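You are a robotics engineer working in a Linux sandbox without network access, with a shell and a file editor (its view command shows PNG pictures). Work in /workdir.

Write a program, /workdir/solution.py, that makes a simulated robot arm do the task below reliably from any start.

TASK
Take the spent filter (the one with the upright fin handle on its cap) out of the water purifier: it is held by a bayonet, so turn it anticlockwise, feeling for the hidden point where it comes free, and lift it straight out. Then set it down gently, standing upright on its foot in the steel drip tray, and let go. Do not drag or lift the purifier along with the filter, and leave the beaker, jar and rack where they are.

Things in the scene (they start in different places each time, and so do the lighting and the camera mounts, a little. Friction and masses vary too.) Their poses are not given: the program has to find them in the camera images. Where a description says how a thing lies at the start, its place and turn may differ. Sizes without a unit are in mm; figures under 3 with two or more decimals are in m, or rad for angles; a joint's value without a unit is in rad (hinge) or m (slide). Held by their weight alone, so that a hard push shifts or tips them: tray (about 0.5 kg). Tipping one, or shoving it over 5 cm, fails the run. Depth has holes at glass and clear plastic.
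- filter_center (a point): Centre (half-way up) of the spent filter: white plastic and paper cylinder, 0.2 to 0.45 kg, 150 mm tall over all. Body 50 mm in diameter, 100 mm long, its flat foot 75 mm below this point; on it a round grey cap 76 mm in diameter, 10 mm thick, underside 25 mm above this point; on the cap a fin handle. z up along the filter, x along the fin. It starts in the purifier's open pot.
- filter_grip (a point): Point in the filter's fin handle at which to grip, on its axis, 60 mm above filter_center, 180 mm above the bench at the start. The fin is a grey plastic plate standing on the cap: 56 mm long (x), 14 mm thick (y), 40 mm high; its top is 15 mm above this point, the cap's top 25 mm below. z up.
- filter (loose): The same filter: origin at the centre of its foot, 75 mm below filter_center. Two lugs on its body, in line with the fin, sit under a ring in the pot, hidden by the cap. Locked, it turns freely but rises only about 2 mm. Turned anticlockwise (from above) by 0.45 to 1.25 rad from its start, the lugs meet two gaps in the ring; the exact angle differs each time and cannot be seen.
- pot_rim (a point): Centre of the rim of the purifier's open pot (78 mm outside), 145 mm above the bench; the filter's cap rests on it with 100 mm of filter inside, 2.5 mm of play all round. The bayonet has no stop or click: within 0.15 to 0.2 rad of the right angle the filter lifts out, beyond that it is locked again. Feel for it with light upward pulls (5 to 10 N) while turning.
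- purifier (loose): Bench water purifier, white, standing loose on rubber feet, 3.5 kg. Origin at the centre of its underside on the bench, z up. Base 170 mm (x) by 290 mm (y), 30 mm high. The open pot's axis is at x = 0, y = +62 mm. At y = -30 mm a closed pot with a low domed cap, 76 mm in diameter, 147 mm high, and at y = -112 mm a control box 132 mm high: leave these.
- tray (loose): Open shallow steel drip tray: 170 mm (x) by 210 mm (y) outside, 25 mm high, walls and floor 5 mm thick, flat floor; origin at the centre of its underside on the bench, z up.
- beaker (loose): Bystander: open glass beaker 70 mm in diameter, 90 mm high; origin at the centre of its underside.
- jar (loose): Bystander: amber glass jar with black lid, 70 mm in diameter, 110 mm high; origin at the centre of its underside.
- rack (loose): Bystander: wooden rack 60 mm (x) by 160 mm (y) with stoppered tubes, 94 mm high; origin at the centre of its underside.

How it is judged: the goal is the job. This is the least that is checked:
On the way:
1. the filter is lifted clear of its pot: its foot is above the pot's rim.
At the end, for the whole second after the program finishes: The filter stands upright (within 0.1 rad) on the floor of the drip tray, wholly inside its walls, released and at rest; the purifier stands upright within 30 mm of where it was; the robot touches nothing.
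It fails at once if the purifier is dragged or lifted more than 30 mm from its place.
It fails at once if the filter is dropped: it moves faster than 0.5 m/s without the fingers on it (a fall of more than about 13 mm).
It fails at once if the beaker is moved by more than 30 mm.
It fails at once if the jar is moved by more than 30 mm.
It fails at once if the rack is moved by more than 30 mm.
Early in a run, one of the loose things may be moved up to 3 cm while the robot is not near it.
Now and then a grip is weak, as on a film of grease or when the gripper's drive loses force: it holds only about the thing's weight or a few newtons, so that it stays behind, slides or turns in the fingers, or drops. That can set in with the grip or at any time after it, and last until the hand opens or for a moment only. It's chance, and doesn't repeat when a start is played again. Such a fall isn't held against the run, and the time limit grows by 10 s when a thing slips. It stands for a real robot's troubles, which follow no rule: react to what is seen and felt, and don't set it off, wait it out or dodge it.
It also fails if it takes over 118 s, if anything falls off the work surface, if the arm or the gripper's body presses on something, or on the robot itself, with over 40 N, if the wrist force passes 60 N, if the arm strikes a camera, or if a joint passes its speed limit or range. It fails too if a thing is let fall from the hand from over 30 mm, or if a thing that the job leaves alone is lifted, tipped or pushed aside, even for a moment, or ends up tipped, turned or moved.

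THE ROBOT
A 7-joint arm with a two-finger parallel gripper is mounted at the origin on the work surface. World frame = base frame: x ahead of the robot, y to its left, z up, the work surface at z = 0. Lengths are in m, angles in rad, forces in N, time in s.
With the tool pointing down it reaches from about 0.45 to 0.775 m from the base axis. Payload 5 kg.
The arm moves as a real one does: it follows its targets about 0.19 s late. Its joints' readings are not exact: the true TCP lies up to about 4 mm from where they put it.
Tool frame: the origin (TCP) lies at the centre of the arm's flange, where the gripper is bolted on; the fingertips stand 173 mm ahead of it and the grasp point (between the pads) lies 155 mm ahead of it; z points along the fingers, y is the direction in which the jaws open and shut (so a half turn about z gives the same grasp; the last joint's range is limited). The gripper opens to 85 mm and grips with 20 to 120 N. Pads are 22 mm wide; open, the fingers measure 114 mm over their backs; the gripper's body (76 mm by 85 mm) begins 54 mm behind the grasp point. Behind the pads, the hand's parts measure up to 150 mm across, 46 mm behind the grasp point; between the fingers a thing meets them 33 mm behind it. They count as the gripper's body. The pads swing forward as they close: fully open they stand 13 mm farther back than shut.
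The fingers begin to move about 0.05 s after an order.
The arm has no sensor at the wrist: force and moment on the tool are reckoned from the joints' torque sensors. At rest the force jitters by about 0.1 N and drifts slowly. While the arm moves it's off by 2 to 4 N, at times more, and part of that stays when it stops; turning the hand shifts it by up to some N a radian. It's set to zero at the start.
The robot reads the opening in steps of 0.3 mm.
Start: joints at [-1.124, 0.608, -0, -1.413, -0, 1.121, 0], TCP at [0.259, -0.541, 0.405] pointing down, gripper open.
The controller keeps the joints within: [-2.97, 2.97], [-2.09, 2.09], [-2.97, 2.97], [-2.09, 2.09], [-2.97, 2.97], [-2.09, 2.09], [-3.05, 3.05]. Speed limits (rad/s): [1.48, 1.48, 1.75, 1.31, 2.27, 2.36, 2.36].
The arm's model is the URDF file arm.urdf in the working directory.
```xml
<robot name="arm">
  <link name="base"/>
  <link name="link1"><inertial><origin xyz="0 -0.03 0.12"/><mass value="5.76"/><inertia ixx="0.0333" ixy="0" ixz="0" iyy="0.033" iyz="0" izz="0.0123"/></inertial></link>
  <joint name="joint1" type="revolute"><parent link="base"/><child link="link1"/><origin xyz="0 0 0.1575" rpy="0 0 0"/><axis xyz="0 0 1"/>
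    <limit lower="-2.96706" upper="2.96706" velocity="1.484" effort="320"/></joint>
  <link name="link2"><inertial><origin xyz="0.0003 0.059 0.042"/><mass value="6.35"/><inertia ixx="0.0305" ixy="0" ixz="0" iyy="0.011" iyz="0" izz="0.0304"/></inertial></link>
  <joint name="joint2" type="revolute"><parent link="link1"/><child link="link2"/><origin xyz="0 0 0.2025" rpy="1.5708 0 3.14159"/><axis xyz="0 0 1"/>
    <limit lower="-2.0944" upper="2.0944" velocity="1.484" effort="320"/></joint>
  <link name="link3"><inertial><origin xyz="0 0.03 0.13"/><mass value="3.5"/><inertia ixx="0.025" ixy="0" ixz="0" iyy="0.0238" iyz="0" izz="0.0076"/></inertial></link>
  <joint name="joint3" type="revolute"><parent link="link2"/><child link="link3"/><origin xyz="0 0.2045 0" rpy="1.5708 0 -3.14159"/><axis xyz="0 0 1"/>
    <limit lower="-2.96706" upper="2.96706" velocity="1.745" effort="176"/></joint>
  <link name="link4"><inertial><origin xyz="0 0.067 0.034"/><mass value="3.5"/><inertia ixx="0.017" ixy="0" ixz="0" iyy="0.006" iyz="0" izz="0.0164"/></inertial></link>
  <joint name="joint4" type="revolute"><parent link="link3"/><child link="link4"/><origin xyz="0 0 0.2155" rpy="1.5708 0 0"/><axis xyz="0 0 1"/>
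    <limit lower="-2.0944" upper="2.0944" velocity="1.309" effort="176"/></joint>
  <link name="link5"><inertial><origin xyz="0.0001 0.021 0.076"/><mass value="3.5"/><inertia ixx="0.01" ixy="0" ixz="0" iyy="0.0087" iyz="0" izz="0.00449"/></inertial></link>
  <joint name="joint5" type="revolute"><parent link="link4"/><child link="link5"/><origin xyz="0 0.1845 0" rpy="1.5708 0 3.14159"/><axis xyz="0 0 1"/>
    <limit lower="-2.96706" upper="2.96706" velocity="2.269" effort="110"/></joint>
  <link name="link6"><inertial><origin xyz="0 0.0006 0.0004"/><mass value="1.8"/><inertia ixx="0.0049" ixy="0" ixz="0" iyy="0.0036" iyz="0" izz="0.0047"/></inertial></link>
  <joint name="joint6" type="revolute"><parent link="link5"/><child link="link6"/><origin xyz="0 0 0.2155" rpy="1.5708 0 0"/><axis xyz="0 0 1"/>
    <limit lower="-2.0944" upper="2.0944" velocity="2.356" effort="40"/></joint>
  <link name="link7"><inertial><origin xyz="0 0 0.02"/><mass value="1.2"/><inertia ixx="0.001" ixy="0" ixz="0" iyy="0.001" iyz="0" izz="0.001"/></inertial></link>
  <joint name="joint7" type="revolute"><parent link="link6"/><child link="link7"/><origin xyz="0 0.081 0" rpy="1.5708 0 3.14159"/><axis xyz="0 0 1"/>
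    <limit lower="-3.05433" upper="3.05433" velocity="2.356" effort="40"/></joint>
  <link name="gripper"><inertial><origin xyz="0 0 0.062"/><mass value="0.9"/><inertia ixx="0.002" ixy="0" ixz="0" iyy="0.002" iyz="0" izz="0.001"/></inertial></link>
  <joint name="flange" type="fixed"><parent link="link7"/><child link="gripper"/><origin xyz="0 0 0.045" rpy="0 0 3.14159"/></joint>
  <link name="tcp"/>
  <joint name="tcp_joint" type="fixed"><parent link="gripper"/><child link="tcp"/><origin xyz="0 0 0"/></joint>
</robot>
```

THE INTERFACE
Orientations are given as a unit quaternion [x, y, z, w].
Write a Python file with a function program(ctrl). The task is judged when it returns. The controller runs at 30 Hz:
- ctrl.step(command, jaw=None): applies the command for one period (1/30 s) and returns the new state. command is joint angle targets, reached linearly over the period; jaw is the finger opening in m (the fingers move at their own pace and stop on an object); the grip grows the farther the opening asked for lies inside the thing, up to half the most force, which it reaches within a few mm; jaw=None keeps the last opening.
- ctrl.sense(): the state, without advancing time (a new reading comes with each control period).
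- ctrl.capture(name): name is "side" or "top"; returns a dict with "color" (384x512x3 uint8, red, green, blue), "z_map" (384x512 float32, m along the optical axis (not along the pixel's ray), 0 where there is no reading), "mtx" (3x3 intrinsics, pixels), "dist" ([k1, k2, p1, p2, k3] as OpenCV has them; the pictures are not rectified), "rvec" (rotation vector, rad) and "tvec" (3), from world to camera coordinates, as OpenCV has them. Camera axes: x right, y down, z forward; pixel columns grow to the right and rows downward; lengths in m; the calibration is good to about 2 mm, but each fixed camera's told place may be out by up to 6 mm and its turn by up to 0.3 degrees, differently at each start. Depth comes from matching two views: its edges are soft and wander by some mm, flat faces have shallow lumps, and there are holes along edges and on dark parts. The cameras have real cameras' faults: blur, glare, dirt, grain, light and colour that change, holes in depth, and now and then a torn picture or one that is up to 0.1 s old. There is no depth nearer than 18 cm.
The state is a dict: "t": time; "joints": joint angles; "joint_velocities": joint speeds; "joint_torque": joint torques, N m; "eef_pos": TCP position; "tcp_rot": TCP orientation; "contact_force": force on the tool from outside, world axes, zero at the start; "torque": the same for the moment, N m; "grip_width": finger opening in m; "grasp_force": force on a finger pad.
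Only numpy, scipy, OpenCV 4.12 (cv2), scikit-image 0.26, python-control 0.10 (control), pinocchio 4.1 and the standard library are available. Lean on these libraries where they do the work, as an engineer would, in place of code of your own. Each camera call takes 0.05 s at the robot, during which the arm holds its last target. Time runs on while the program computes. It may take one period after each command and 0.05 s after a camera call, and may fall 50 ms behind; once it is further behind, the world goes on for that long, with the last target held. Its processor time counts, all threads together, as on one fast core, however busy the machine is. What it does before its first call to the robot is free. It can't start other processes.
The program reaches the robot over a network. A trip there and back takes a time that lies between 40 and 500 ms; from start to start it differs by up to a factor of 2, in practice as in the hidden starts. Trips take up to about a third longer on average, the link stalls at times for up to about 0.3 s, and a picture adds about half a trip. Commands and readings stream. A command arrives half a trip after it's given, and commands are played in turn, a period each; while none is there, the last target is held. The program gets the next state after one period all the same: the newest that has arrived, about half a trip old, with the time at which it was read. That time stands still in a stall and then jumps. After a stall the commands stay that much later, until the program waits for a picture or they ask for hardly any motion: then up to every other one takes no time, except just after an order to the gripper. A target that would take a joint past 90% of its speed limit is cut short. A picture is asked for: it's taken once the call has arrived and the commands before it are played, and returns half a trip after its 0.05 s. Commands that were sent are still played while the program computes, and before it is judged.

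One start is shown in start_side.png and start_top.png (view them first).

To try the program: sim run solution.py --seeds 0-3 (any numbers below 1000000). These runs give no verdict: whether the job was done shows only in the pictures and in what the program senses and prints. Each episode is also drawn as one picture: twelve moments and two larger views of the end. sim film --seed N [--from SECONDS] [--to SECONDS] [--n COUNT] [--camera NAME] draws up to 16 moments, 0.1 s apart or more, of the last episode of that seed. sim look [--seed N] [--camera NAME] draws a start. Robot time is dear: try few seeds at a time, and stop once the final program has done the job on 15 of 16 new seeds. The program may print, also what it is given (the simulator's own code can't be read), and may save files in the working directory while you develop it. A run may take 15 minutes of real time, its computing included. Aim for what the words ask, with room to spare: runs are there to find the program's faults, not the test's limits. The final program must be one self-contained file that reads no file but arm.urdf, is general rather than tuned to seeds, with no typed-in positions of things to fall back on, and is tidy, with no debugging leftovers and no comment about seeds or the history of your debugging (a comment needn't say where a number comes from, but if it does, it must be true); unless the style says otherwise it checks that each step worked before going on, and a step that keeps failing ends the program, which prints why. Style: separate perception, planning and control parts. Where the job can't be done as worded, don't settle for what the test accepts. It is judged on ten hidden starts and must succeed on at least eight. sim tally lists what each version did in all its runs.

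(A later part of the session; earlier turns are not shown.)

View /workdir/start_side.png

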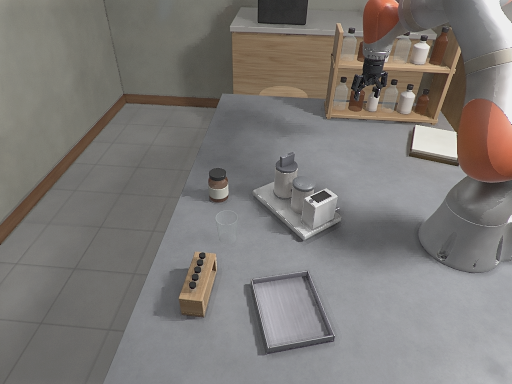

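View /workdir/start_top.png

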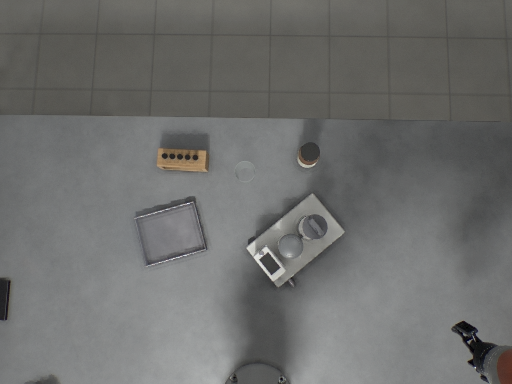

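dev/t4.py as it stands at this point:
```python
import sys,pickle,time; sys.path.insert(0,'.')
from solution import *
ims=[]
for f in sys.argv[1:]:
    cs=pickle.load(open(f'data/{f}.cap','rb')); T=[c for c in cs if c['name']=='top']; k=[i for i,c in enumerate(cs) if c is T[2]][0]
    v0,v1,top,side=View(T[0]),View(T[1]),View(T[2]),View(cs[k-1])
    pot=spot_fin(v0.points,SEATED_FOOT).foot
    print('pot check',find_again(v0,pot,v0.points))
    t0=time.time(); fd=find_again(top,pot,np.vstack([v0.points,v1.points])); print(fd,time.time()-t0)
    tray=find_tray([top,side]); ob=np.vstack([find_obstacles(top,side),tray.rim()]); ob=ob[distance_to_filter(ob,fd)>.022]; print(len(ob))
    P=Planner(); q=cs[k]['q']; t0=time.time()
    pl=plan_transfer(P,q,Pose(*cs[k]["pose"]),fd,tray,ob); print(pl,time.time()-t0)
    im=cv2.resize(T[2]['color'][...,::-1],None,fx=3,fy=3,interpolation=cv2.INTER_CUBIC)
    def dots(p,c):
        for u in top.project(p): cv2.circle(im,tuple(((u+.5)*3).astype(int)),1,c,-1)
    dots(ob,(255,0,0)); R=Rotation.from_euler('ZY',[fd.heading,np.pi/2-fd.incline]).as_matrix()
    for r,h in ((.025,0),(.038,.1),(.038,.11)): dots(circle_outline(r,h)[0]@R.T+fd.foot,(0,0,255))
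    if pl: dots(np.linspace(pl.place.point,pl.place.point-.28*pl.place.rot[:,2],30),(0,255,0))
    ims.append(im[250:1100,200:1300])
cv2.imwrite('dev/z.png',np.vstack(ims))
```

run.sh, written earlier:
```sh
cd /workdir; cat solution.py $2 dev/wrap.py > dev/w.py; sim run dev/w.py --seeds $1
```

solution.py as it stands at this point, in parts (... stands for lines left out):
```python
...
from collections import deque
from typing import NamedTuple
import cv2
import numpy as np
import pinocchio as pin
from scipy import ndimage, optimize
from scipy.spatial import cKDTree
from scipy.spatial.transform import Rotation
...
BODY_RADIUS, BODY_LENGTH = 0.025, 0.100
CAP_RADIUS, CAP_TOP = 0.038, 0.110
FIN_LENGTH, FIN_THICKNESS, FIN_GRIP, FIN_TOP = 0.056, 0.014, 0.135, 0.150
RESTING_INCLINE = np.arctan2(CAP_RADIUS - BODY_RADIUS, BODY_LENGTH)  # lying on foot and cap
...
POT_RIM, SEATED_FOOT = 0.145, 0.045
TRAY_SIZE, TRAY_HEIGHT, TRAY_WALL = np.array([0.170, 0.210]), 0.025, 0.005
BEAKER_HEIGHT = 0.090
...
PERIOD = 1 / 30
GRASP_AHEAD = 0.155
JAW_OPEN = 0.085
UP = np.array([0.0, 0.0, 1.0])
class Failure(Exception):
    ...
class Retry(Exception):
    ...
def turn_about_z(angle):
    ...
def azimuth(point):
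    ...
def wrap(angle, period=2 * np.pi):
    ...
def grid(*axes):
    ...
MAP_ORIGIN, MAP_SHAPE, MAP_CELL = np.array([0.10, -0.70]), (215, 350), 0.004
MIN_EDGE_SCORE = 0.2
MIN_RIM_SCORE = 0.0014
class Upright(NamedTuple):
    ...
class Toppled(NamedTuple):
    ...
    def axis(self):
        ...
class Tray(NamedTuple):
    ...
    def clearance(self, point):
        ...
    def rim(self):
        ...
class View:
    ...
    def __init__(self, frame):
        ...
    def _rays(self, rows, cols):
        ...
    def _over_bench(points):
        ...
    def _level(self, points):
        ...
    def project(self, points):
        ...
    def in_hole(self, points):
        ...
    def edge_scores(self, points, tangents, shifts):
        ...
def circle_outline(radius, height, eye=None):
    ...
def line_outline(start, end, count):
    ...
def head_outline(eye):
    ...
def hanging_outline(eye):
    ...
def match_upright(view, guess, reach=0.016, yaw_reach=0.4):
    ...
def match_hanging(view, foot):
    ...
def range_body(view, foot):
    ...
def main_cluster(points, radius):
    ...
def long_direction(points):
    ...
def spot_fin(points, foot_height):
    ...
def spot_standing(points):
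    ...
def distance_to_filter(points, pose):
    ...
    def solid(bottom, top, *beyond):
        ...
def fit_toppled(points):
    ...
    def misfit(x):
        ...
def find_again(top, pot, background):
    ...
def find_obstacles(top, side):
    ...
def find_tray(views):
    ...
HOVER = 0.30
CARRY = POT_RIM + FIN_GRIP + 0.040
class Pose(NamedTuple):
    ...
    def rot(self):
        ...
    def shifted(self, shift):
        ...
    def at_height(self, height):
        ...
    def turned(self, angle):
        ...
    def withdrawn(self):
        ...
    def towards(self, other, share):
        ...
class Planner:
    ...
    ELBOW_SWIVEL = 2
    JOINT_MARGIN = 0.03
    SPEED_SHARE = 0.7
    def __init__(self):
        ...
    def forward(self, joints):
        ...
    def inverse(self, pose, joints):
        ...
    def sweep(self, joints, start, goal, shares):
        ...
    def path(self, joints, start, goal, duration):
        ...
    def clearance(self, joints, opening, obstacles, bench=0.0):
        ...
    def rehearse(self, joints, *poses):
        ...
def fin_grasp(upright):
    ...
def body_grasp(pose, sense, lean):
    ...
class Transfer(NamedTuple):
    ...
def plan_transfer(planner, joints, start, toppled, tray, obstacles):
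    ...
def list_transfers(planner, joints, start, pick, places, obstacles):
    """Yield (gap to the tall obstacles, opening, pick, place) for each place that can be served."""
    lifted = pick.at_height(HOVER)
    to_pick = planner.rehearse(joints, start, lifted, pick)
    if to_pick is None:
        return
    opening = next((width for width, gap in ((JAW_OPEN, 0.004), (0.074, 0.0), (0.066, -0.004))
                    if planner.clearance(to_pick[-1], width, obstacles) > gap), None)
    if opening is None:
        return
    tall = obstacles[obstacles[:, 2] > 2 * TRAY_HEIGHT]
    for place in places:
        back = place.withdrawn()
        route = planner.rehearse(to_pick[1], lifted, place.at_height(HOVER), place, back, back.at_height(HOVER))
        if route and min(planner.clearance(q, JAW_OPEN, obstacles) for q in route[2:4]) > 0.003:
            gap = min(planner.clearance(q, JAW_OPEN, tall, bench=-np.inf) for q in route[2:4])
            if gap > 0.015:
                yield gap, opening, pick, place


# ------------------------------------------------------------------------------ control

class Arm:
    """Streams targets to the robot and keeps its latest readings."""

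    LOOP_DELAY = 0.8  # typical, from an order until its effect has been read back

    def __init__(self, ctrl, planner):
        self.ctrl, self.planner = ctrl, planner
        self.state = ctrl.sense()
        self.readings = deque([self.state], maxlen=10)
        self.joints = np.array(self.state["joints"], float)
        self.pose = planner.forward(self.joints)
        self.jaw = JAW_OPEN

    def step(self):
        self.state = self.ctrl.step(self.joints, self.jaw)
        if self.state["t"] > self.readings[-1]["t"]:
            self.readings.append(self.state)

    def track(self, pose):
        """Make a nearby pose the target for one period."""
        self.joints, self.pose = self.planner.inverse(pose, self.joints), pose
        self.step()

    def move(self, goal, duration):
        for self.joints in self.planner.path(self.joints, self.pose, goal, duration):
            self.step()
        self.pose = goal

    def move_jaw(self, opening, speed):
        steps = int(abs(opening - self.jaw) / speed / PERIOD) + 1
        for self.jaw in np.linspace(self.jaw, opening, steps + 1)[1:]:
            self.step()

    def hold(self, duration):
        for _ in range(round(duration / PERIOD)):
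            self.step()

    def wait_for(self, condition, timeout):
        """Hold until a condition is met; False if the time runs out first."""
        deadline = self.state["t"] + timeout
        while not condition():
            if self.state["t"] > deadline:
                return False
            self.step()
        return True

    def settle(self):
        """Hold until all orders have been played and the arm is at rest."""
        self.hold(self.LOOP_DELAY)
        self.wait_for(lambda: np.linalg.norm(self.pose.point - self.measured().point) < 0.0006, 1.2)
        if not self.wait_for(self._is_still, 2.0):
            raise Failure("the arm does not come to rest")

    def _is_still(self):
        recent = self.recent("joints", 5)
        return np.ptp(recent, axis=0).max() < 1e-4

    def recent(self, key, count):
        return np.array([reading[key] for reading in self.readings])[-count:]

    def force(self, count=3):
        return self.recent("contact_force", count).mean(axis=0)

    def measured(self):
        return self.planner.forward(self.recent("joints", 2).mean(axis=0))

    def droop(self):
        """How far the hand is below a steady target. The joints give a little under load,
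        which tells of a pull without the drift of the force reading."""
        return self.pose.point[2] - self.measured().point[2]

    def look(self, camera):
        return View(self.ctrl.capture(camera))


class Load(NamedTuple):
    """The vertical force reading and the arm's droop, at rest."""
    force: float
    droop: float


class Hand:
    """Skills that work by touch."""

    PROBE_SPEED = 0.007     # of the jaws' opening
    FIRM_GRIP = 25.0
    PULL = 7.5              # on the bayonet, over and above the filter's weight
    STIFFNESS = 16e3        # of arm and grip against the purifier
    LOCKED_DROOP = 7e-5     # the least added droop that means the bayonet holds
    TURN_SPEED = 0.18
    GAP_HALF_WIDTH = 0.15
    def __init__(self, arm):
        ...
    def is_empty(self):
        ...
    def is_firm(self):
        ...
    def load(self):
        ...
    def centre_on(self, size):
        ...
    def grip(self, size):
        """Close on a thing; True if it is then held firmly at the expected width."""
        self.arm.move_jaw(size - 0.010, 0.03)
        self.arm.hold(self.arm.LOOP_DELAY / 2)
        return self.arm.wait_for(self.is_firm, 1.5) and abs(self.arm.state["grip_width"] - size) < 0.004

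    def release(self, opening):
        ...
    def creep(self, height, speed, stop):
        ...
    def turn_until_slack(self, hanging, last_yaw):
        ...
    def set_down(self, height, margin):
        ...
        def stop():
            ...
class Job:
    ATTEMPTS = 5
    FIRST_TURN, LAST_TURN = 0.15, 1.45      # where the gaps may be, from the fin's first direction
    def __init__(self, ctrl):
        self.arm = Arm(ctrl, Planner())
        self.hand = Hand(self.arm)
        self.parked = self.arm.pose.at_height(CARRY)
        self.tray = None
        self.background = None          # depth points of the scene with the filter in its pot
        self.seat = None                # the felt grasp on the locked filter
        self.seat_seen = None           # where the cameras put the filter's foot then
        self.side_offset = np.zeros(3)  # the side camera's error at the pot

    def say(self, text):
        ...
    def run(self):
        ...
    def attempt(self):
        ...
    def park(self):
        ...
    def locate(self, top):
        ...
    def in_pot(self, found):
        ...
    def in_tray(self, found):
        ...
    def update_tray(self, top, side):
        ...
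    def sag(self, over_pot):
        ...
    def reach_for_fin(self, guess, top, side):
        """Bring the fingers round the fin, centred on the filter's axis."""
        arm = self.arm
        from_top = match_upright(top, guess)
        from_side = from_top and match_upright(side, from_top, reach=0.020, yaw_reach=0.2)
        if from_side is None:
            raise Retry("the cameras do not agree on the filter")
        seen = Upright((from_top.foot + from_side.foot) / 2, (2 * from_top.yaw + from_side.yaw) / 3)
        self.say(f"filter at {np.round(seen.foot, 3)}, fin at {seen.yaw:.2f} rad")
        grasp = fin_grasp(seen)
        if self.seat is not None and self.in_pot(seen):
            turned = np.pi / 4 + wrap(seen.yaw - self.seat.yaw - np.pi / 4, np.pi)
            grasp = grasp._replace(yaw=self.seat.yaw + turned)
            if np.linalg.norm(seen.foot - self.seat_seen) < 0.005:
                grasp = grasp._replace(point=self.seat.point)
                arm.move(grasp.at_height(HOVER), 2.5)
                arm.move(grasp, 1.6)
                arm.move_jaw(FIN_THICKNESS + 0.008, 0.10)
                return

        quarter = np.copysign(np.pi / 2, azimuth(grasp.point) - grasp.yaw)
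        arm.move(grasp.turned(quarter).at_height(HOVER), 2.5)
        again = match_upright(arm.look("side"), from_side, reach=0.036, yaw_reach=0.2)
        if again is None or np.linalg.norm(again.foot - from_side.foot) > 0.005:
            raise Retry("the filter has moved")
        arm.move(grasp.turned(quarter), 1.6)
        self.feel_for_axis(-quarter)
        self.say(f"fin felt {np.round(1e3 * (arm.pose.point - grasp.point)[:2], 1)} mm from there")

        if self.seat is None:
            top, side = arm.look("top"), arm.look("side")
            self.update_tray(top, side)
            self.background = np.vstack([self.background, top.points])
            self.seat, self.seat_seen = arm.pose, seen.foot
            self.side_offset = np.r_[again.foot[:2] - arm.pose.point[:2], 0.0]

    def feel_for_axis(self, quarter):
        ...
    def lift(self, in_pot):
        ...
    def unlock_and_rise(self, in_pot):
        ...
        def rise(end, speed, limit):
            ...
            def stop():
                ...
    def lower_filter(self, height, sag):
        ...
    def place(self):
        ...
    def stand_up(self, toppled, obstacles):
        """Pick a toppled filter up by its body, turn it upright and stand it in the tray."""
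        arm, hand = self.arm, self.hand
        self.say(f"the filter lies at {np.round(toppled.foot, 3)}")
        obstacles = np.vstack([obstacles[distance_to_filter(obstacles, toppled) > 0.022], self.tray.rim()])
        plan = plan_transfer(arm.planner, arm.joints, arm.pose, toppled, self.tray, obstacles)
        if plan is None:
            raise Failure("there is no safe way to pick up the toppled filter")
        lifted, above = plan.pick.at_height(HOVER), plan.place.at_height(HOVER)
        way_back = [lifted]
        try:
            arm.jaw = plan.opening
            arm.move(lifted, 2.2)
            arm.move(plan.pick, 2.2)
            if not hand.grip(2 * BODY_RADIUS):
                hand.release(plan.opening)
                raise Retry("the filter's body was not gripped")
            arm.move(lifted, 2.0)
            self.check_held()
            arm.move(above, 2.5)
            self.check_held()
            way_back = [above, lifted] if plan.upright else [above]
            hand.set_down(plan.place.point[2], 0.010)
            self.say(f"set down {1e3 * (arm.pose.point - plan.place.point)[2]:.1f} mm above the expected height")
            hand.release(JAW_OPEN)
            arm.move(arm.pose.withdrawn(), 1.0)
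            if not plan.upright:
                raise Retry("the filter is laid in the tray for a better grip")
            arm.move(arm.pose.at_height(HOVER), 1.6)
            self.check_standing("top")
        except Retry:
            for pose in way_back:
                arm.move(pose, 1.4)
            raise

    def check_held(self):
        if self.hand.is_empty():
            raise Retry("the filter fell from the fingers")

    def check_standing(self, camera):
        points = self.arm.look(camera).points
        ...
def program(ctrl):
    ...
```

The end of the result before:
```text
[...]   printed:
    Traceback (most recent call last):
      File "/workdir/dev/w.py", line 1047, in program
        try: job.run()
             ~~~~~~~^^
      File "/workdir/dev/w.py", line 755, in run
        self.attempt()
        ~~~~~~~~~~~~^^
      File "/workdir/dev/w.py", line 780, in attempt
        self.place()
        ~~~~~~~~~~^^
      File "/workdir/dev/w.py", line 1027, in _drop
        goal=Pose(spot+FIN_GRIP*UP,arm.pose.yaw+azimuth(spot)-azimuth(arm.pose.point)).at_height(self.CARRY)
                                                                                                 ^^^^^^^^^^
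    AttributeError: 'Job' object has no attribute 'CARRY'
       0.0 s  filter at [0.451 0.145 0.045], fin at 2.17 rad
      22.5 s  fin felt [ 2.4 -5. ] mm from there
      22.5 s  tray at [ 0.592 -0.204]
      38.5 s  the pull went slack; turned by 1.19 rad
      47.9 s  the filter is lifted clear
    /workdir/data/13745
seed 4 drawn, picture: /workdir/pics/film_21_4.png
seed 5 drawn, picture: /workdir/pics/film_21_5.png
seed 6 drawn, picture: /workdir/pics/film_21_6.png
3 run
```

```bash
cd /workdir; sed -i 's/self.CARRY/CARRY/' dev/drop.py; wc solution.py; sh dev/run.sh 4-6 dev/drop.py
```

```text
 1020  5085 45441 solution.py
seed 4: ran (87.18 s, 2.21 s of it while the program computed)
  peaks (forces smoothed over 0.04 s; joint_speed as a share of its limit): {'wrist_N': 13.59, 'joint_speed': 0.67}
  printed:
       0.0 s  filter at [0.584 0.377 0.045], fin at -2.86 rad
      24.3 s  fin felt [-0.8  0.2] mm from there
      24.3 s  tray at [ 0.512 -0.136]
      39.1 s  the pull went slack; turned by 0.96 rad
      48.6 s  the filter is lifted clear
    drop at 0.8059701492537313
      52.3 s  the filter fell from the fingers; looking again
      54.9 s  tray at [ 0.504 -0.144]
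      54.9 s  the filter lies at [ 0.69  -0.304  0.021]
      80.0 s  set down 3.9 mm above the expected height
      85.3 s  done: the filter stands in the tray
    /workdir/data/16195
seed 5: ran (87.19 s, 2.09 s of it while the program computed)
  peaks (forces smoothed over 0.04 s; joint_speed as a share of its limit): {'wrist_N': 12.07, 'joint_speed': 0.67}
  printed:
       0.0 s  filter at [ 0.579 -0.289  0.045], fin at 2.83 rad
      22.8 s  fin felt [-0.1 -2.6] mm from there
      22.8 s  tray at [0.516 0.172]
      38.5 s  the pull went slack; turned by 1.08 rad
      47.9 s  the filter is lifted clear
    drop at 0.5970149253731343
      51.7 s  the filter fell from the fingers; looking again
      55.0 s  tray at [0.516 0.176]
      55.0 s  the filter lies at [0.643 0.106 0.027]
      80.2 s  set down 2.5 mm above the expected height
      85.3 s  done: the filter stands in the tray
    /workdir/data/16194
seed 6: stopped at 118.01 s: out of time (118.01 s, 3.34 s of it while the program computed)
  peaks (forces smoothed over 0.04 s; joint_speed as a share of its limit): {'wrist_N': 13.91, 'joint_speed': 0.67}
  printed:
       0.0 s  filter at [0.451 0.144 0.045], fin at 2.15 rad
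      22.1 s  fin felt [ 2.1 -5. ] mm from there
      22.1 s  tray at [ 0.588 -0.204]
      26.6 s  the grip did not hold
      42.4 s  the pull went slack; turned by 1.21 rad
      51.9 s  the filter is lifted clear
    drop at 0.6716417910447762
      55.7 s  the filter fell from the fingers; looking again
      58.3 s  tray at [ 0.588 -0.208]
      58.3 s  the filter lies at [ 0.596 -0.188  0.029]
      88.1 s  set down -0.0 mm above the expected height
      91.4 s  the filter is laid in the tray for a better grip; looking again
      94.4 s  tray at [ 0.592 -0.204]
      94.4 s  the filter lies at [ 0.583 -0.276  0.03 ]
     116.7 s  set down 5.9 mm above the expected height
    /workdir/data/16196
seed 4 drawn, picture: /workdir/pics/film_24_4.png
seed 5 drawn, picture: /workdir/pics/film_24_5.png
seed 6 drawn, picture: /workdir/pics/film_24_6.png
3 run
```

```bash
cd /workdir; sim film --seed 4 --from 56 --to 87 --n 16; sim film --seed 6 --from 58 --to 118 --n 16; python dev/t4.py 16196; python dev/plot.py data/16196.log dev/p0.png 55 118 30 80; python dev/plot.py data/16196.log dev/p1.png 20 32 176 190
```

View /workdir/pics/film_24_4.png

View /workdir/dev/z.png

View /workdir/dev/p0.png

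View /workdir/dev/p1.png

```text
picture: /workdir/pics/part_0_4.png
picture: /workdir/pics/part_1_6.png
pot check Upright(foot=array([0.45342582, 0.14242745, 0.045     ]), yaw=np.float64(2.133007687345339))
Toppled(foot=array([ 0.59581157, -0.18804711,  0.02858526]), heading=np.float64(4.490589023691102), incline=np.float64(0.13732997757019202), roll=np.float64(2.1683836745281697)) 0.30127549171447754
2874
Transfer(opening=0.085, pick=Pose(point=array([ 0.58494868, -0.23621742,  0.03942741]), yaw=np.float64(-1.7925962834884848), pitch=np.float64(-0.03732997757019202)), place=Pose(point=array([ 0.58577454, -0.23343714,  0.04044405]), yaw=np.float64(1.4835298641951797), pitch=np.float64(-0.02927500404814301)), upright=False) 0.30480146408081055
```

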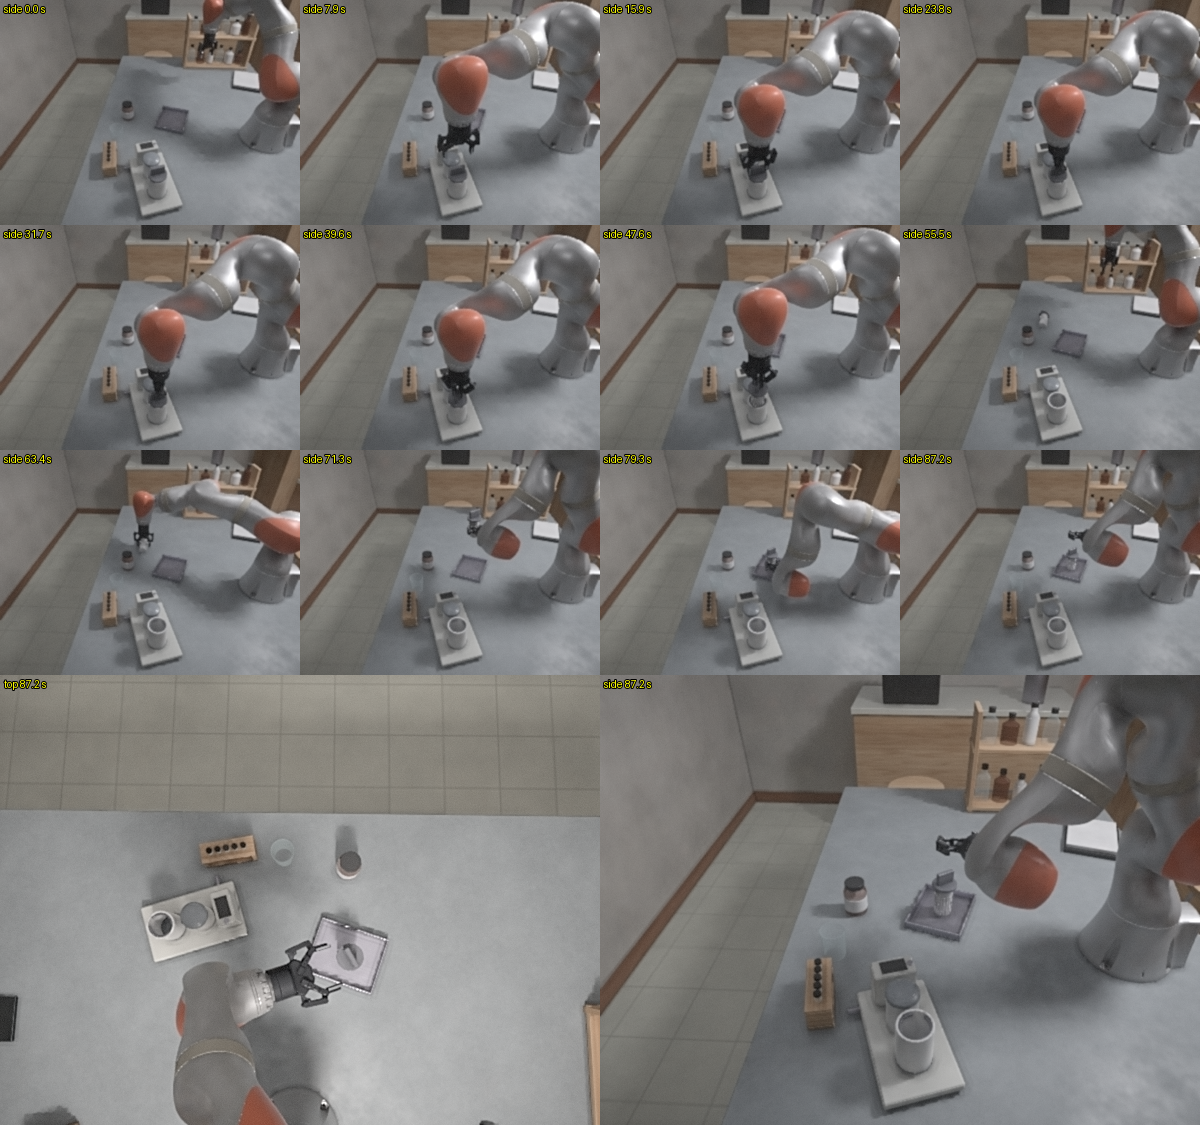

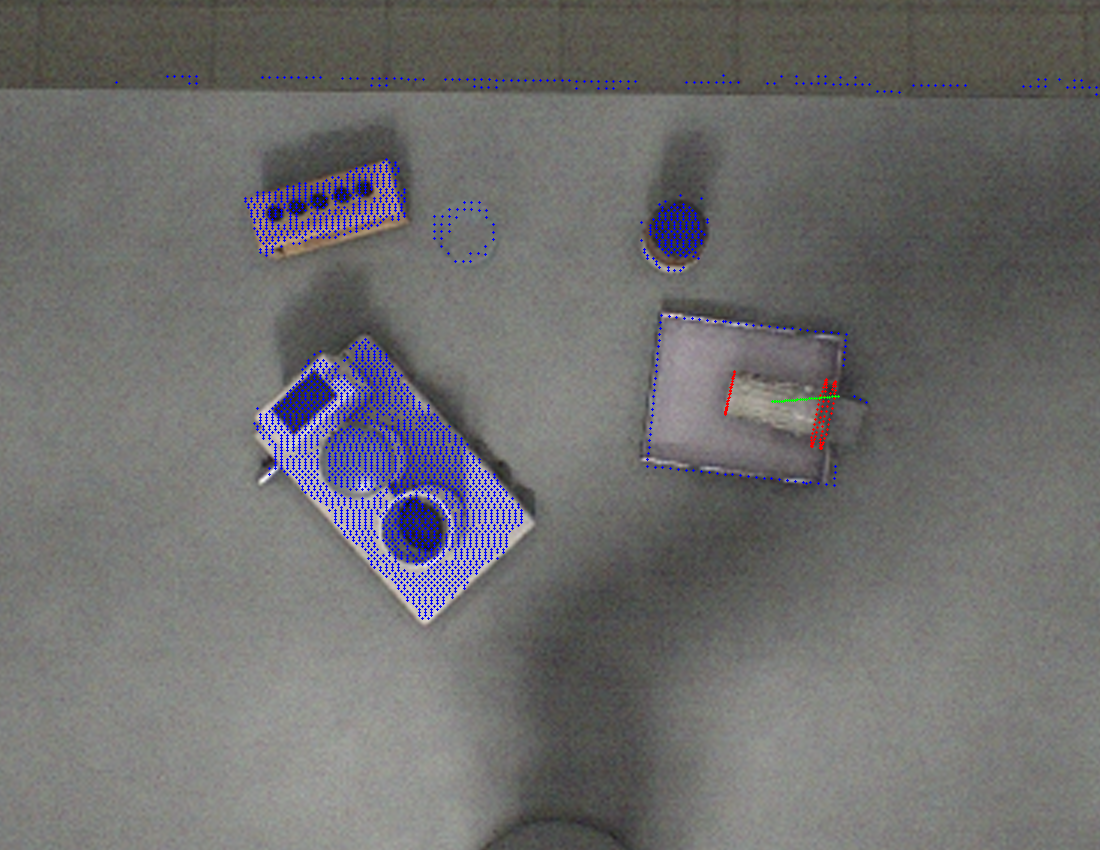

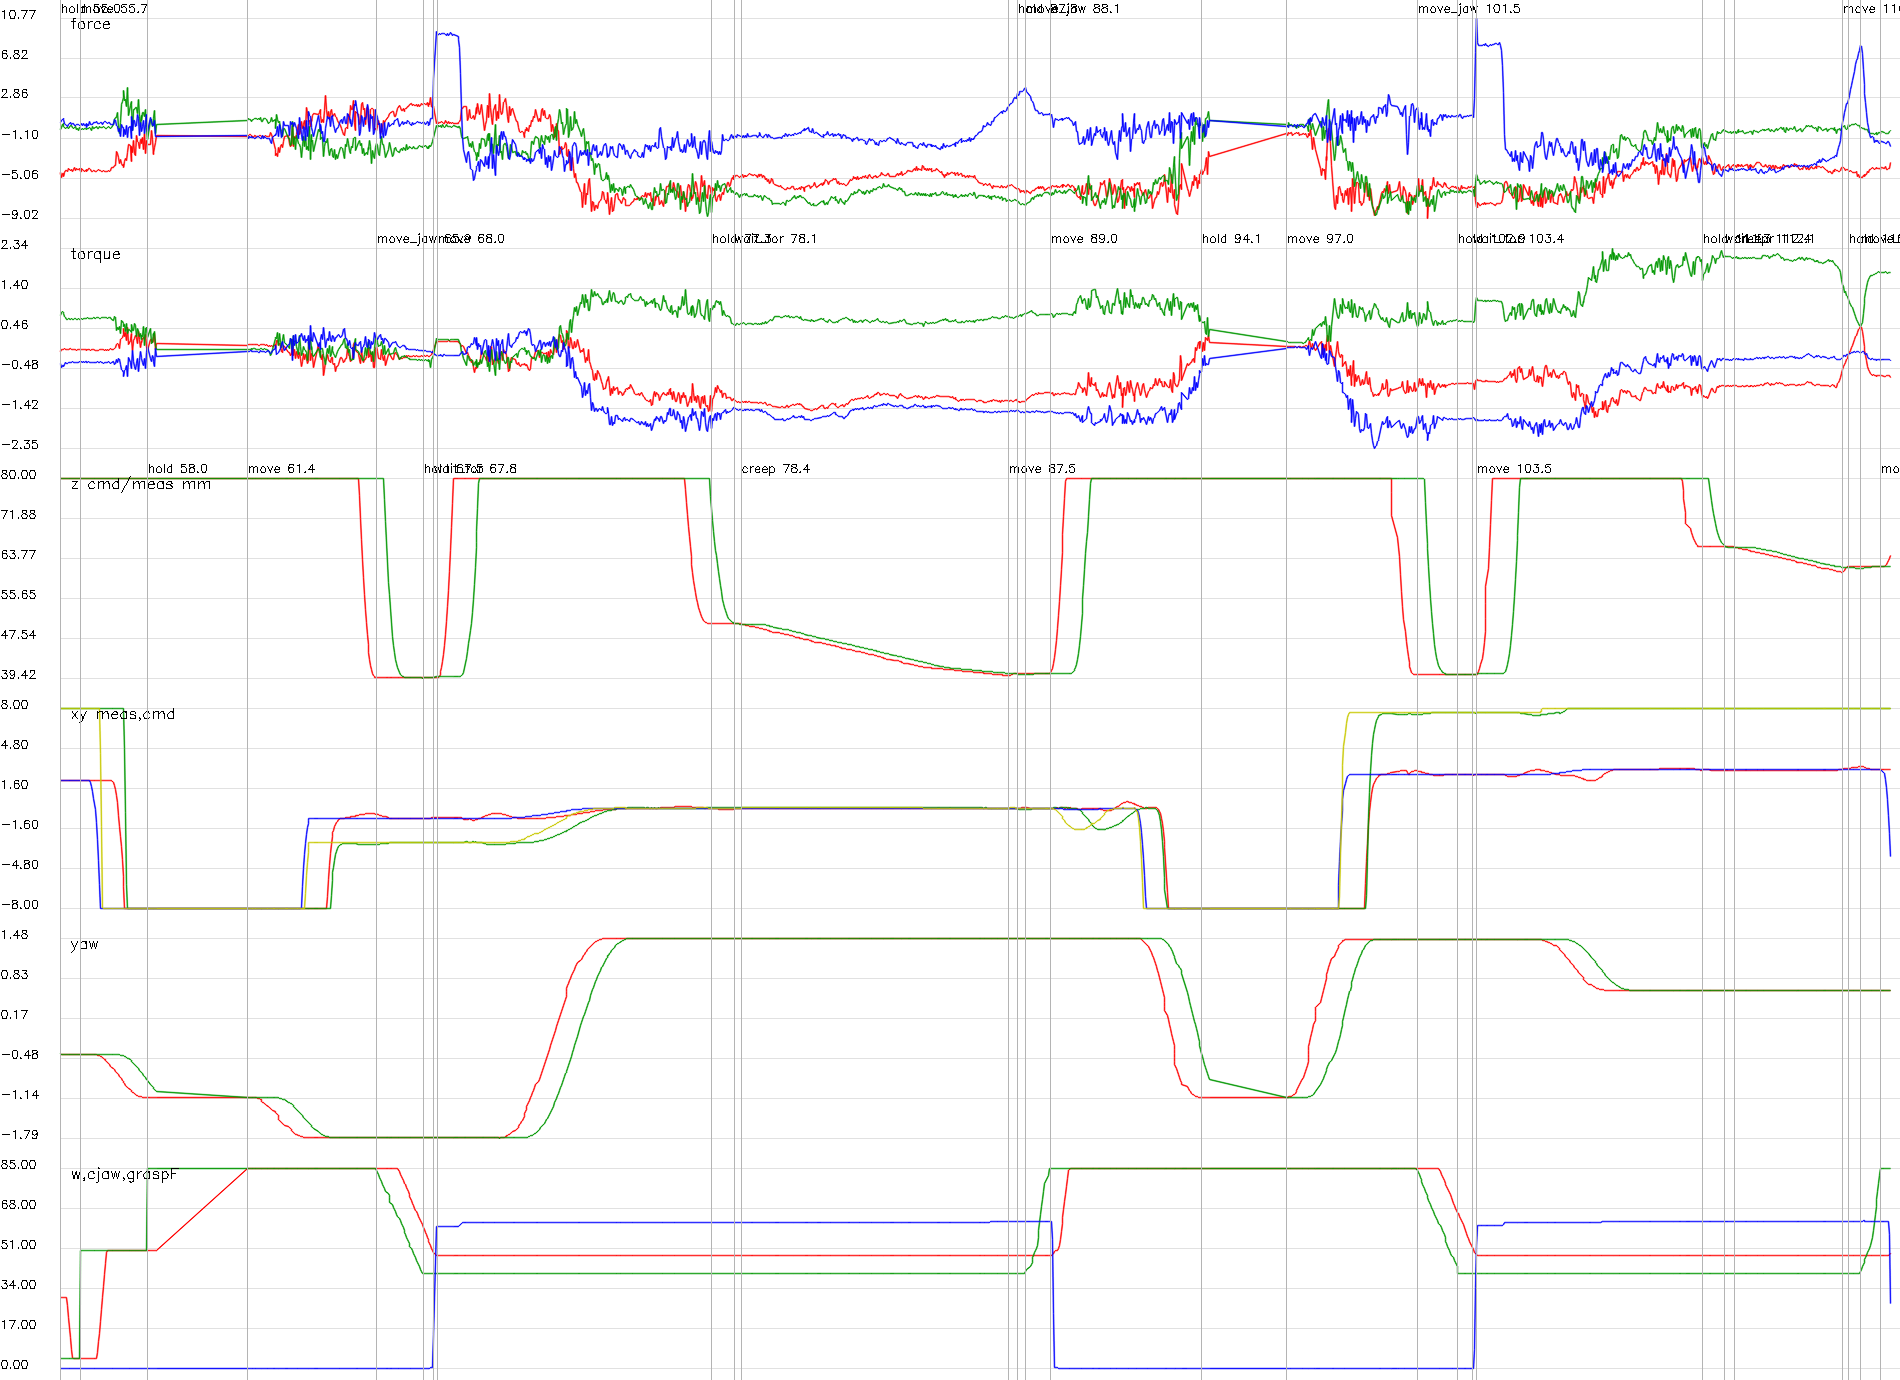

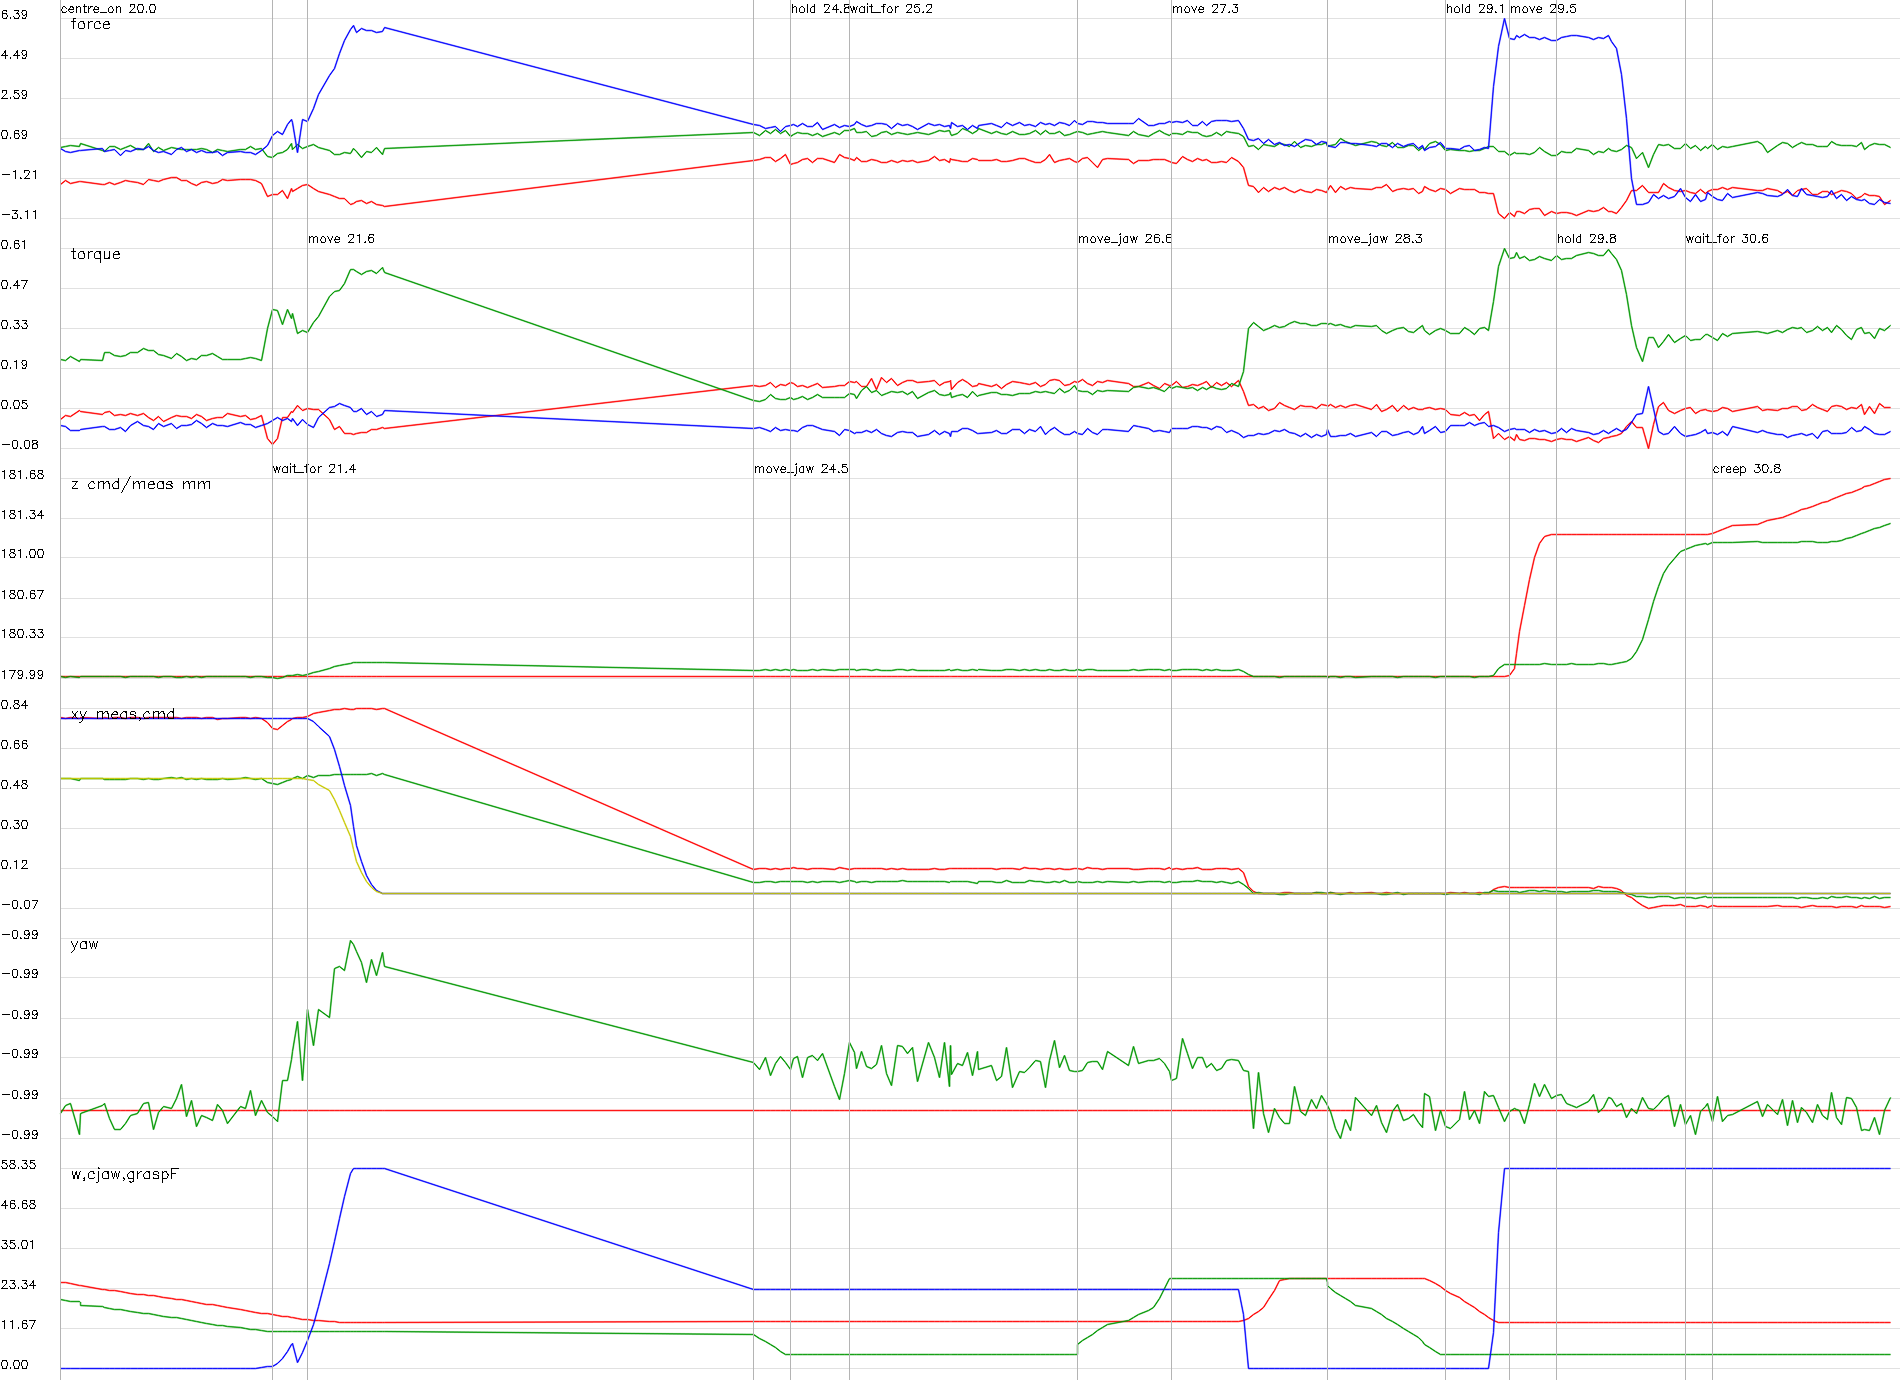

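```bash
cd /workdir; cat dev/edlib.py - > dev/edit5.py <<'E'
rep("FIRM_GRIP = 25.0","FIRM_GRIP = 45.0        # on a pad; a sound grip gives 60")
rep('- size) < 0.004','- size) < 0.005')
rep('''        back = place.withdrawn()
        route = planner.rehearse(to_pick[1], lifted, place.at_height(HOVER), place, back, back.at_height(HOVER))
        if route and min(planner.clearance(q, JAW_OPEN, obstacles) for q in route[2:4]) > 0.003:
            gap = min(planner.clearance(q, JAW_OPEN, tall, bench=-np.inf) for q in route[2:4])
''','''        above, back = place.at_height(HOVER), place.withdrawn()
        route = planner.rehearse(to_pick[1], lifted, above._replace(pitch=pick.pitch), above,
                                 place, back, back.at_height(HOVER))
        if route and min(planner.clearance(q, JAW_OPEN, obstacles) for q in route[3:5]) > 0.003:
            gap = min(planner.clearance(q, JAW_OPEN, tall, bench=-np.inf) for q in route[3:5])
''')
rep('''        plan = plan_transfer(arm.planner, arm.joints, arm.pose, toppled, self.tray, obstacles)
''','''        error = np.r_[self.seat_seen[:2] - self.seat.point[:2], 0.0]
        plan = plan_transfer(arm.planner, arm.joints, arm.pose, toppled._replace(foot=toppled.foot - error),
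                             self.tray._replace(centre=self.tray.centre - error[:2]), obstacles - error)
''')
between("        lifted, above = plan.pick","    def check_held",'''        lifted, above = plan.pick.at_height(HOVER), plan.place.at_height(HOVER)
        over_tray = above._replace(pitch=lifted.pitch)
        arm.jaw = plan.opening
        arm.move(lifted, 2.0)
        arm.move(plan.pick, 2.0)
        if not hand.grip(2 * BODY_RADIUS):
            hand.release(plan.opening)
            raise Retry("the filter's body was not gripped")
        arm.move(lifted, 1.8)
        self.check_held()
        arm.move(over_tray, 1.5)
        try:
            arm.move(above, 2.0 if plan.upright else 0.2)
            self.check_held()
            hand.set_down(plan.place.point[2], 0.012)
            self.say(f"set down {1e3 * (arm.pose.point - plan.place.point)[2]:.1f} mm above the expected height")
            hand.release(JAW_OPEN)
            arm.move(arm.pose.withdrawn(), 1.0)
            arm.move(arm.pose.at_height(HOVER), 1.5)
            if not plan.upright:
                raise Retry("the filter is laid in the tray for a better grip")
            self.check_standing("top")
        except Retry:
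            if plan.upright:
                arm.move(over_tray, 1.5)
            raise

''')
rep("# where the cameras put the filter's foot then","# where the top camera put the filter's foot then")
rep("np.linalg.norm(seen.foot - self.seat_seen) < 0.005","np.linalg.norm(from_top.foot - self.seat_seen) < 0.005")
rep("self.seat, self.seat_seen = arm.pose, seen.foot","self.seat, self.seat_seen = arm.pose, from_top.foot")
open('solution.py','w').write(s)
E
python dev/edit5.py; python dev/t4.py 16196 16195 16194 | grep Transfer
cat > dev/inj_out.py <<'E'

# test only: the filter falls back into the pot half-way up
_step=Arm.step; _st={'n':0}
def _s(self):
    if _st['n']==0 and self.jaw<.01 and self.pose.point[2]>.225: _st['n']=1
    if 0<_st['n']<15:
        _st['n']+=1; j=self.jaw; self.jaw=.022; _step(self); self.jaw=j
    else: _step(self)
Arm.step=_s
E
cat > dev/inj_weak.py <<'E'

# test only: fin gripped 14 mm too high (as after a slide); a weak grip is reported once half-way up
_grip=Hand.grip; _firm=Hand.is_firm; _st={'w':0}
def _g(self,size):
    if _st['w']==1: _st['w']=2
    self.arm.move(self.arm.pose.shifted(.014*UP),.6); return _grip(self,size)
def _f(self):
    if _st['w']==0 and self.arm.pose.point[2]>.24: _st['w']=1
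    return _firm(self) and _st['w']!=1
Hand.grip=_g; Hand.is_firm=_f
_sag=Job.sag
def _sg(self,over_pot):
    r=_sag(self,over_pot); print('sag',r); return r
Job.sag=_sg
E
sh dev/run.sh 7 dev/inj_out.py; sh dev/run.sh 8 dev/inj_weak.py
```

```text
Transfer(opening=0.085, pick=Pose(point=array([ 0.58480817, -0.23684051,  0.03940014]), yaw=np.float64(-1.7925962834884848), pitch=np.float64(0.12267002242980798)), place=Pose(point=array([ 0.5848727 , -0.21027212,  0.05602832]), yaw=np.float64(0.6283185307179586), pitch=-1.3107963267948965), upright=True) 0.4116702079772949
Transfer(opening=0.085, pick=Pose(point=array([ 0.68601411, -0.35375364,  0.03277283]), yaw=np.float64(1.4855867960699012), pitch=np.float64(-0.1082135656384571)), place=Pose(point=array([ 0.504     , -0.14786556,  0.05602832]), yaw=np.float64(-1.5707963267948954), pitch=1.3107963267948965), upright=True) 0.4193887710571289
Transfer(opening=0.074, pick=Pose(point=array([0.65896038, 0.15447792, 0.03422679]), yaw=np.float64(1.250534844452071), pitch=np.float64(0.19954443055040819)), place=Pose(point=array([0.5128727 , 0.17827212, 0.05602832]), yaw=np.float64(-0.6283185307179591), pitch=-1.3107963267948965), upright=True) 0.45807552337646484
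seed 7: ran (91.9 s, 1.25 s of it while the program computed)
  peaks (forces smoothed over 0.04 s; joint_speed as a share of its limit): {'wrist_N': 11.86, 'joint_speed': 0.66}
  printed:
       0.0 s  filter at [ 0.515 -0.311  0.045], fin at 2.92 rad
      21.3 s  fin felt [-2.1 -1.8] mm from there
      21.3 s  tray at [0.456 0.28 ]
      33.9 s  the pull went slack; turned by 0.71 rad
      41.6 s  the grip did not hold
      42.9 s  the filter slid out of the fingers; looking again
      46.2 s  filter at [ 0.515 -0.312  0.045], fin at -2.57 rad
      54.8 s  the grip did not hold
      72.4 s  the filter is lifted clear
      76.6 s  SAG 0.0004172197157550697
      86.1 s  set down 0.8 mm above the expected height
      90.2 s  done: the filter stands in the tray
    /workdir/data/20482
seed 7 drawn, picture: /workdir/pics/film_25_7.png
1 run
seed 8: ran (115.94 s, 0.92 s of it while the program computed)
  peaks (forces smoothed over 0.04 s; joint_speed as a share of its limit): {'wrist_N': 29.95, 'joint_speed': 0.66}
  printed:
       0.0 s  filter at [0.489 0.166 0.045], fin at 0.80 rad
      23.1 s  fin felt [-1.9 -1.4] mm from there
      23.1 s  tray at [ 0.552 -0.24 ]
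      34.5 s  the grip did not hold
    sag 0.005000000000000018
      54.0 s  the pull went slack; turned by 0.69 rad
      58.4 s  the pull went slack; turned by 0.85 rad
      65.5 s  the grip did not hold
    sag 0.011000000000000024
      93.2 s  the filter is lifted clear
    sag 0.01577944572816684
      97.2 s  SAG 0.01577944572816684
     109.7 s  set down 14.4 mm above the expected height
     114.0 s  done: the filter stands in the tray
    /workdir/data/21623
seed 8 drawn, picture: /workdir/pics/film_26_8.png
1 run
```

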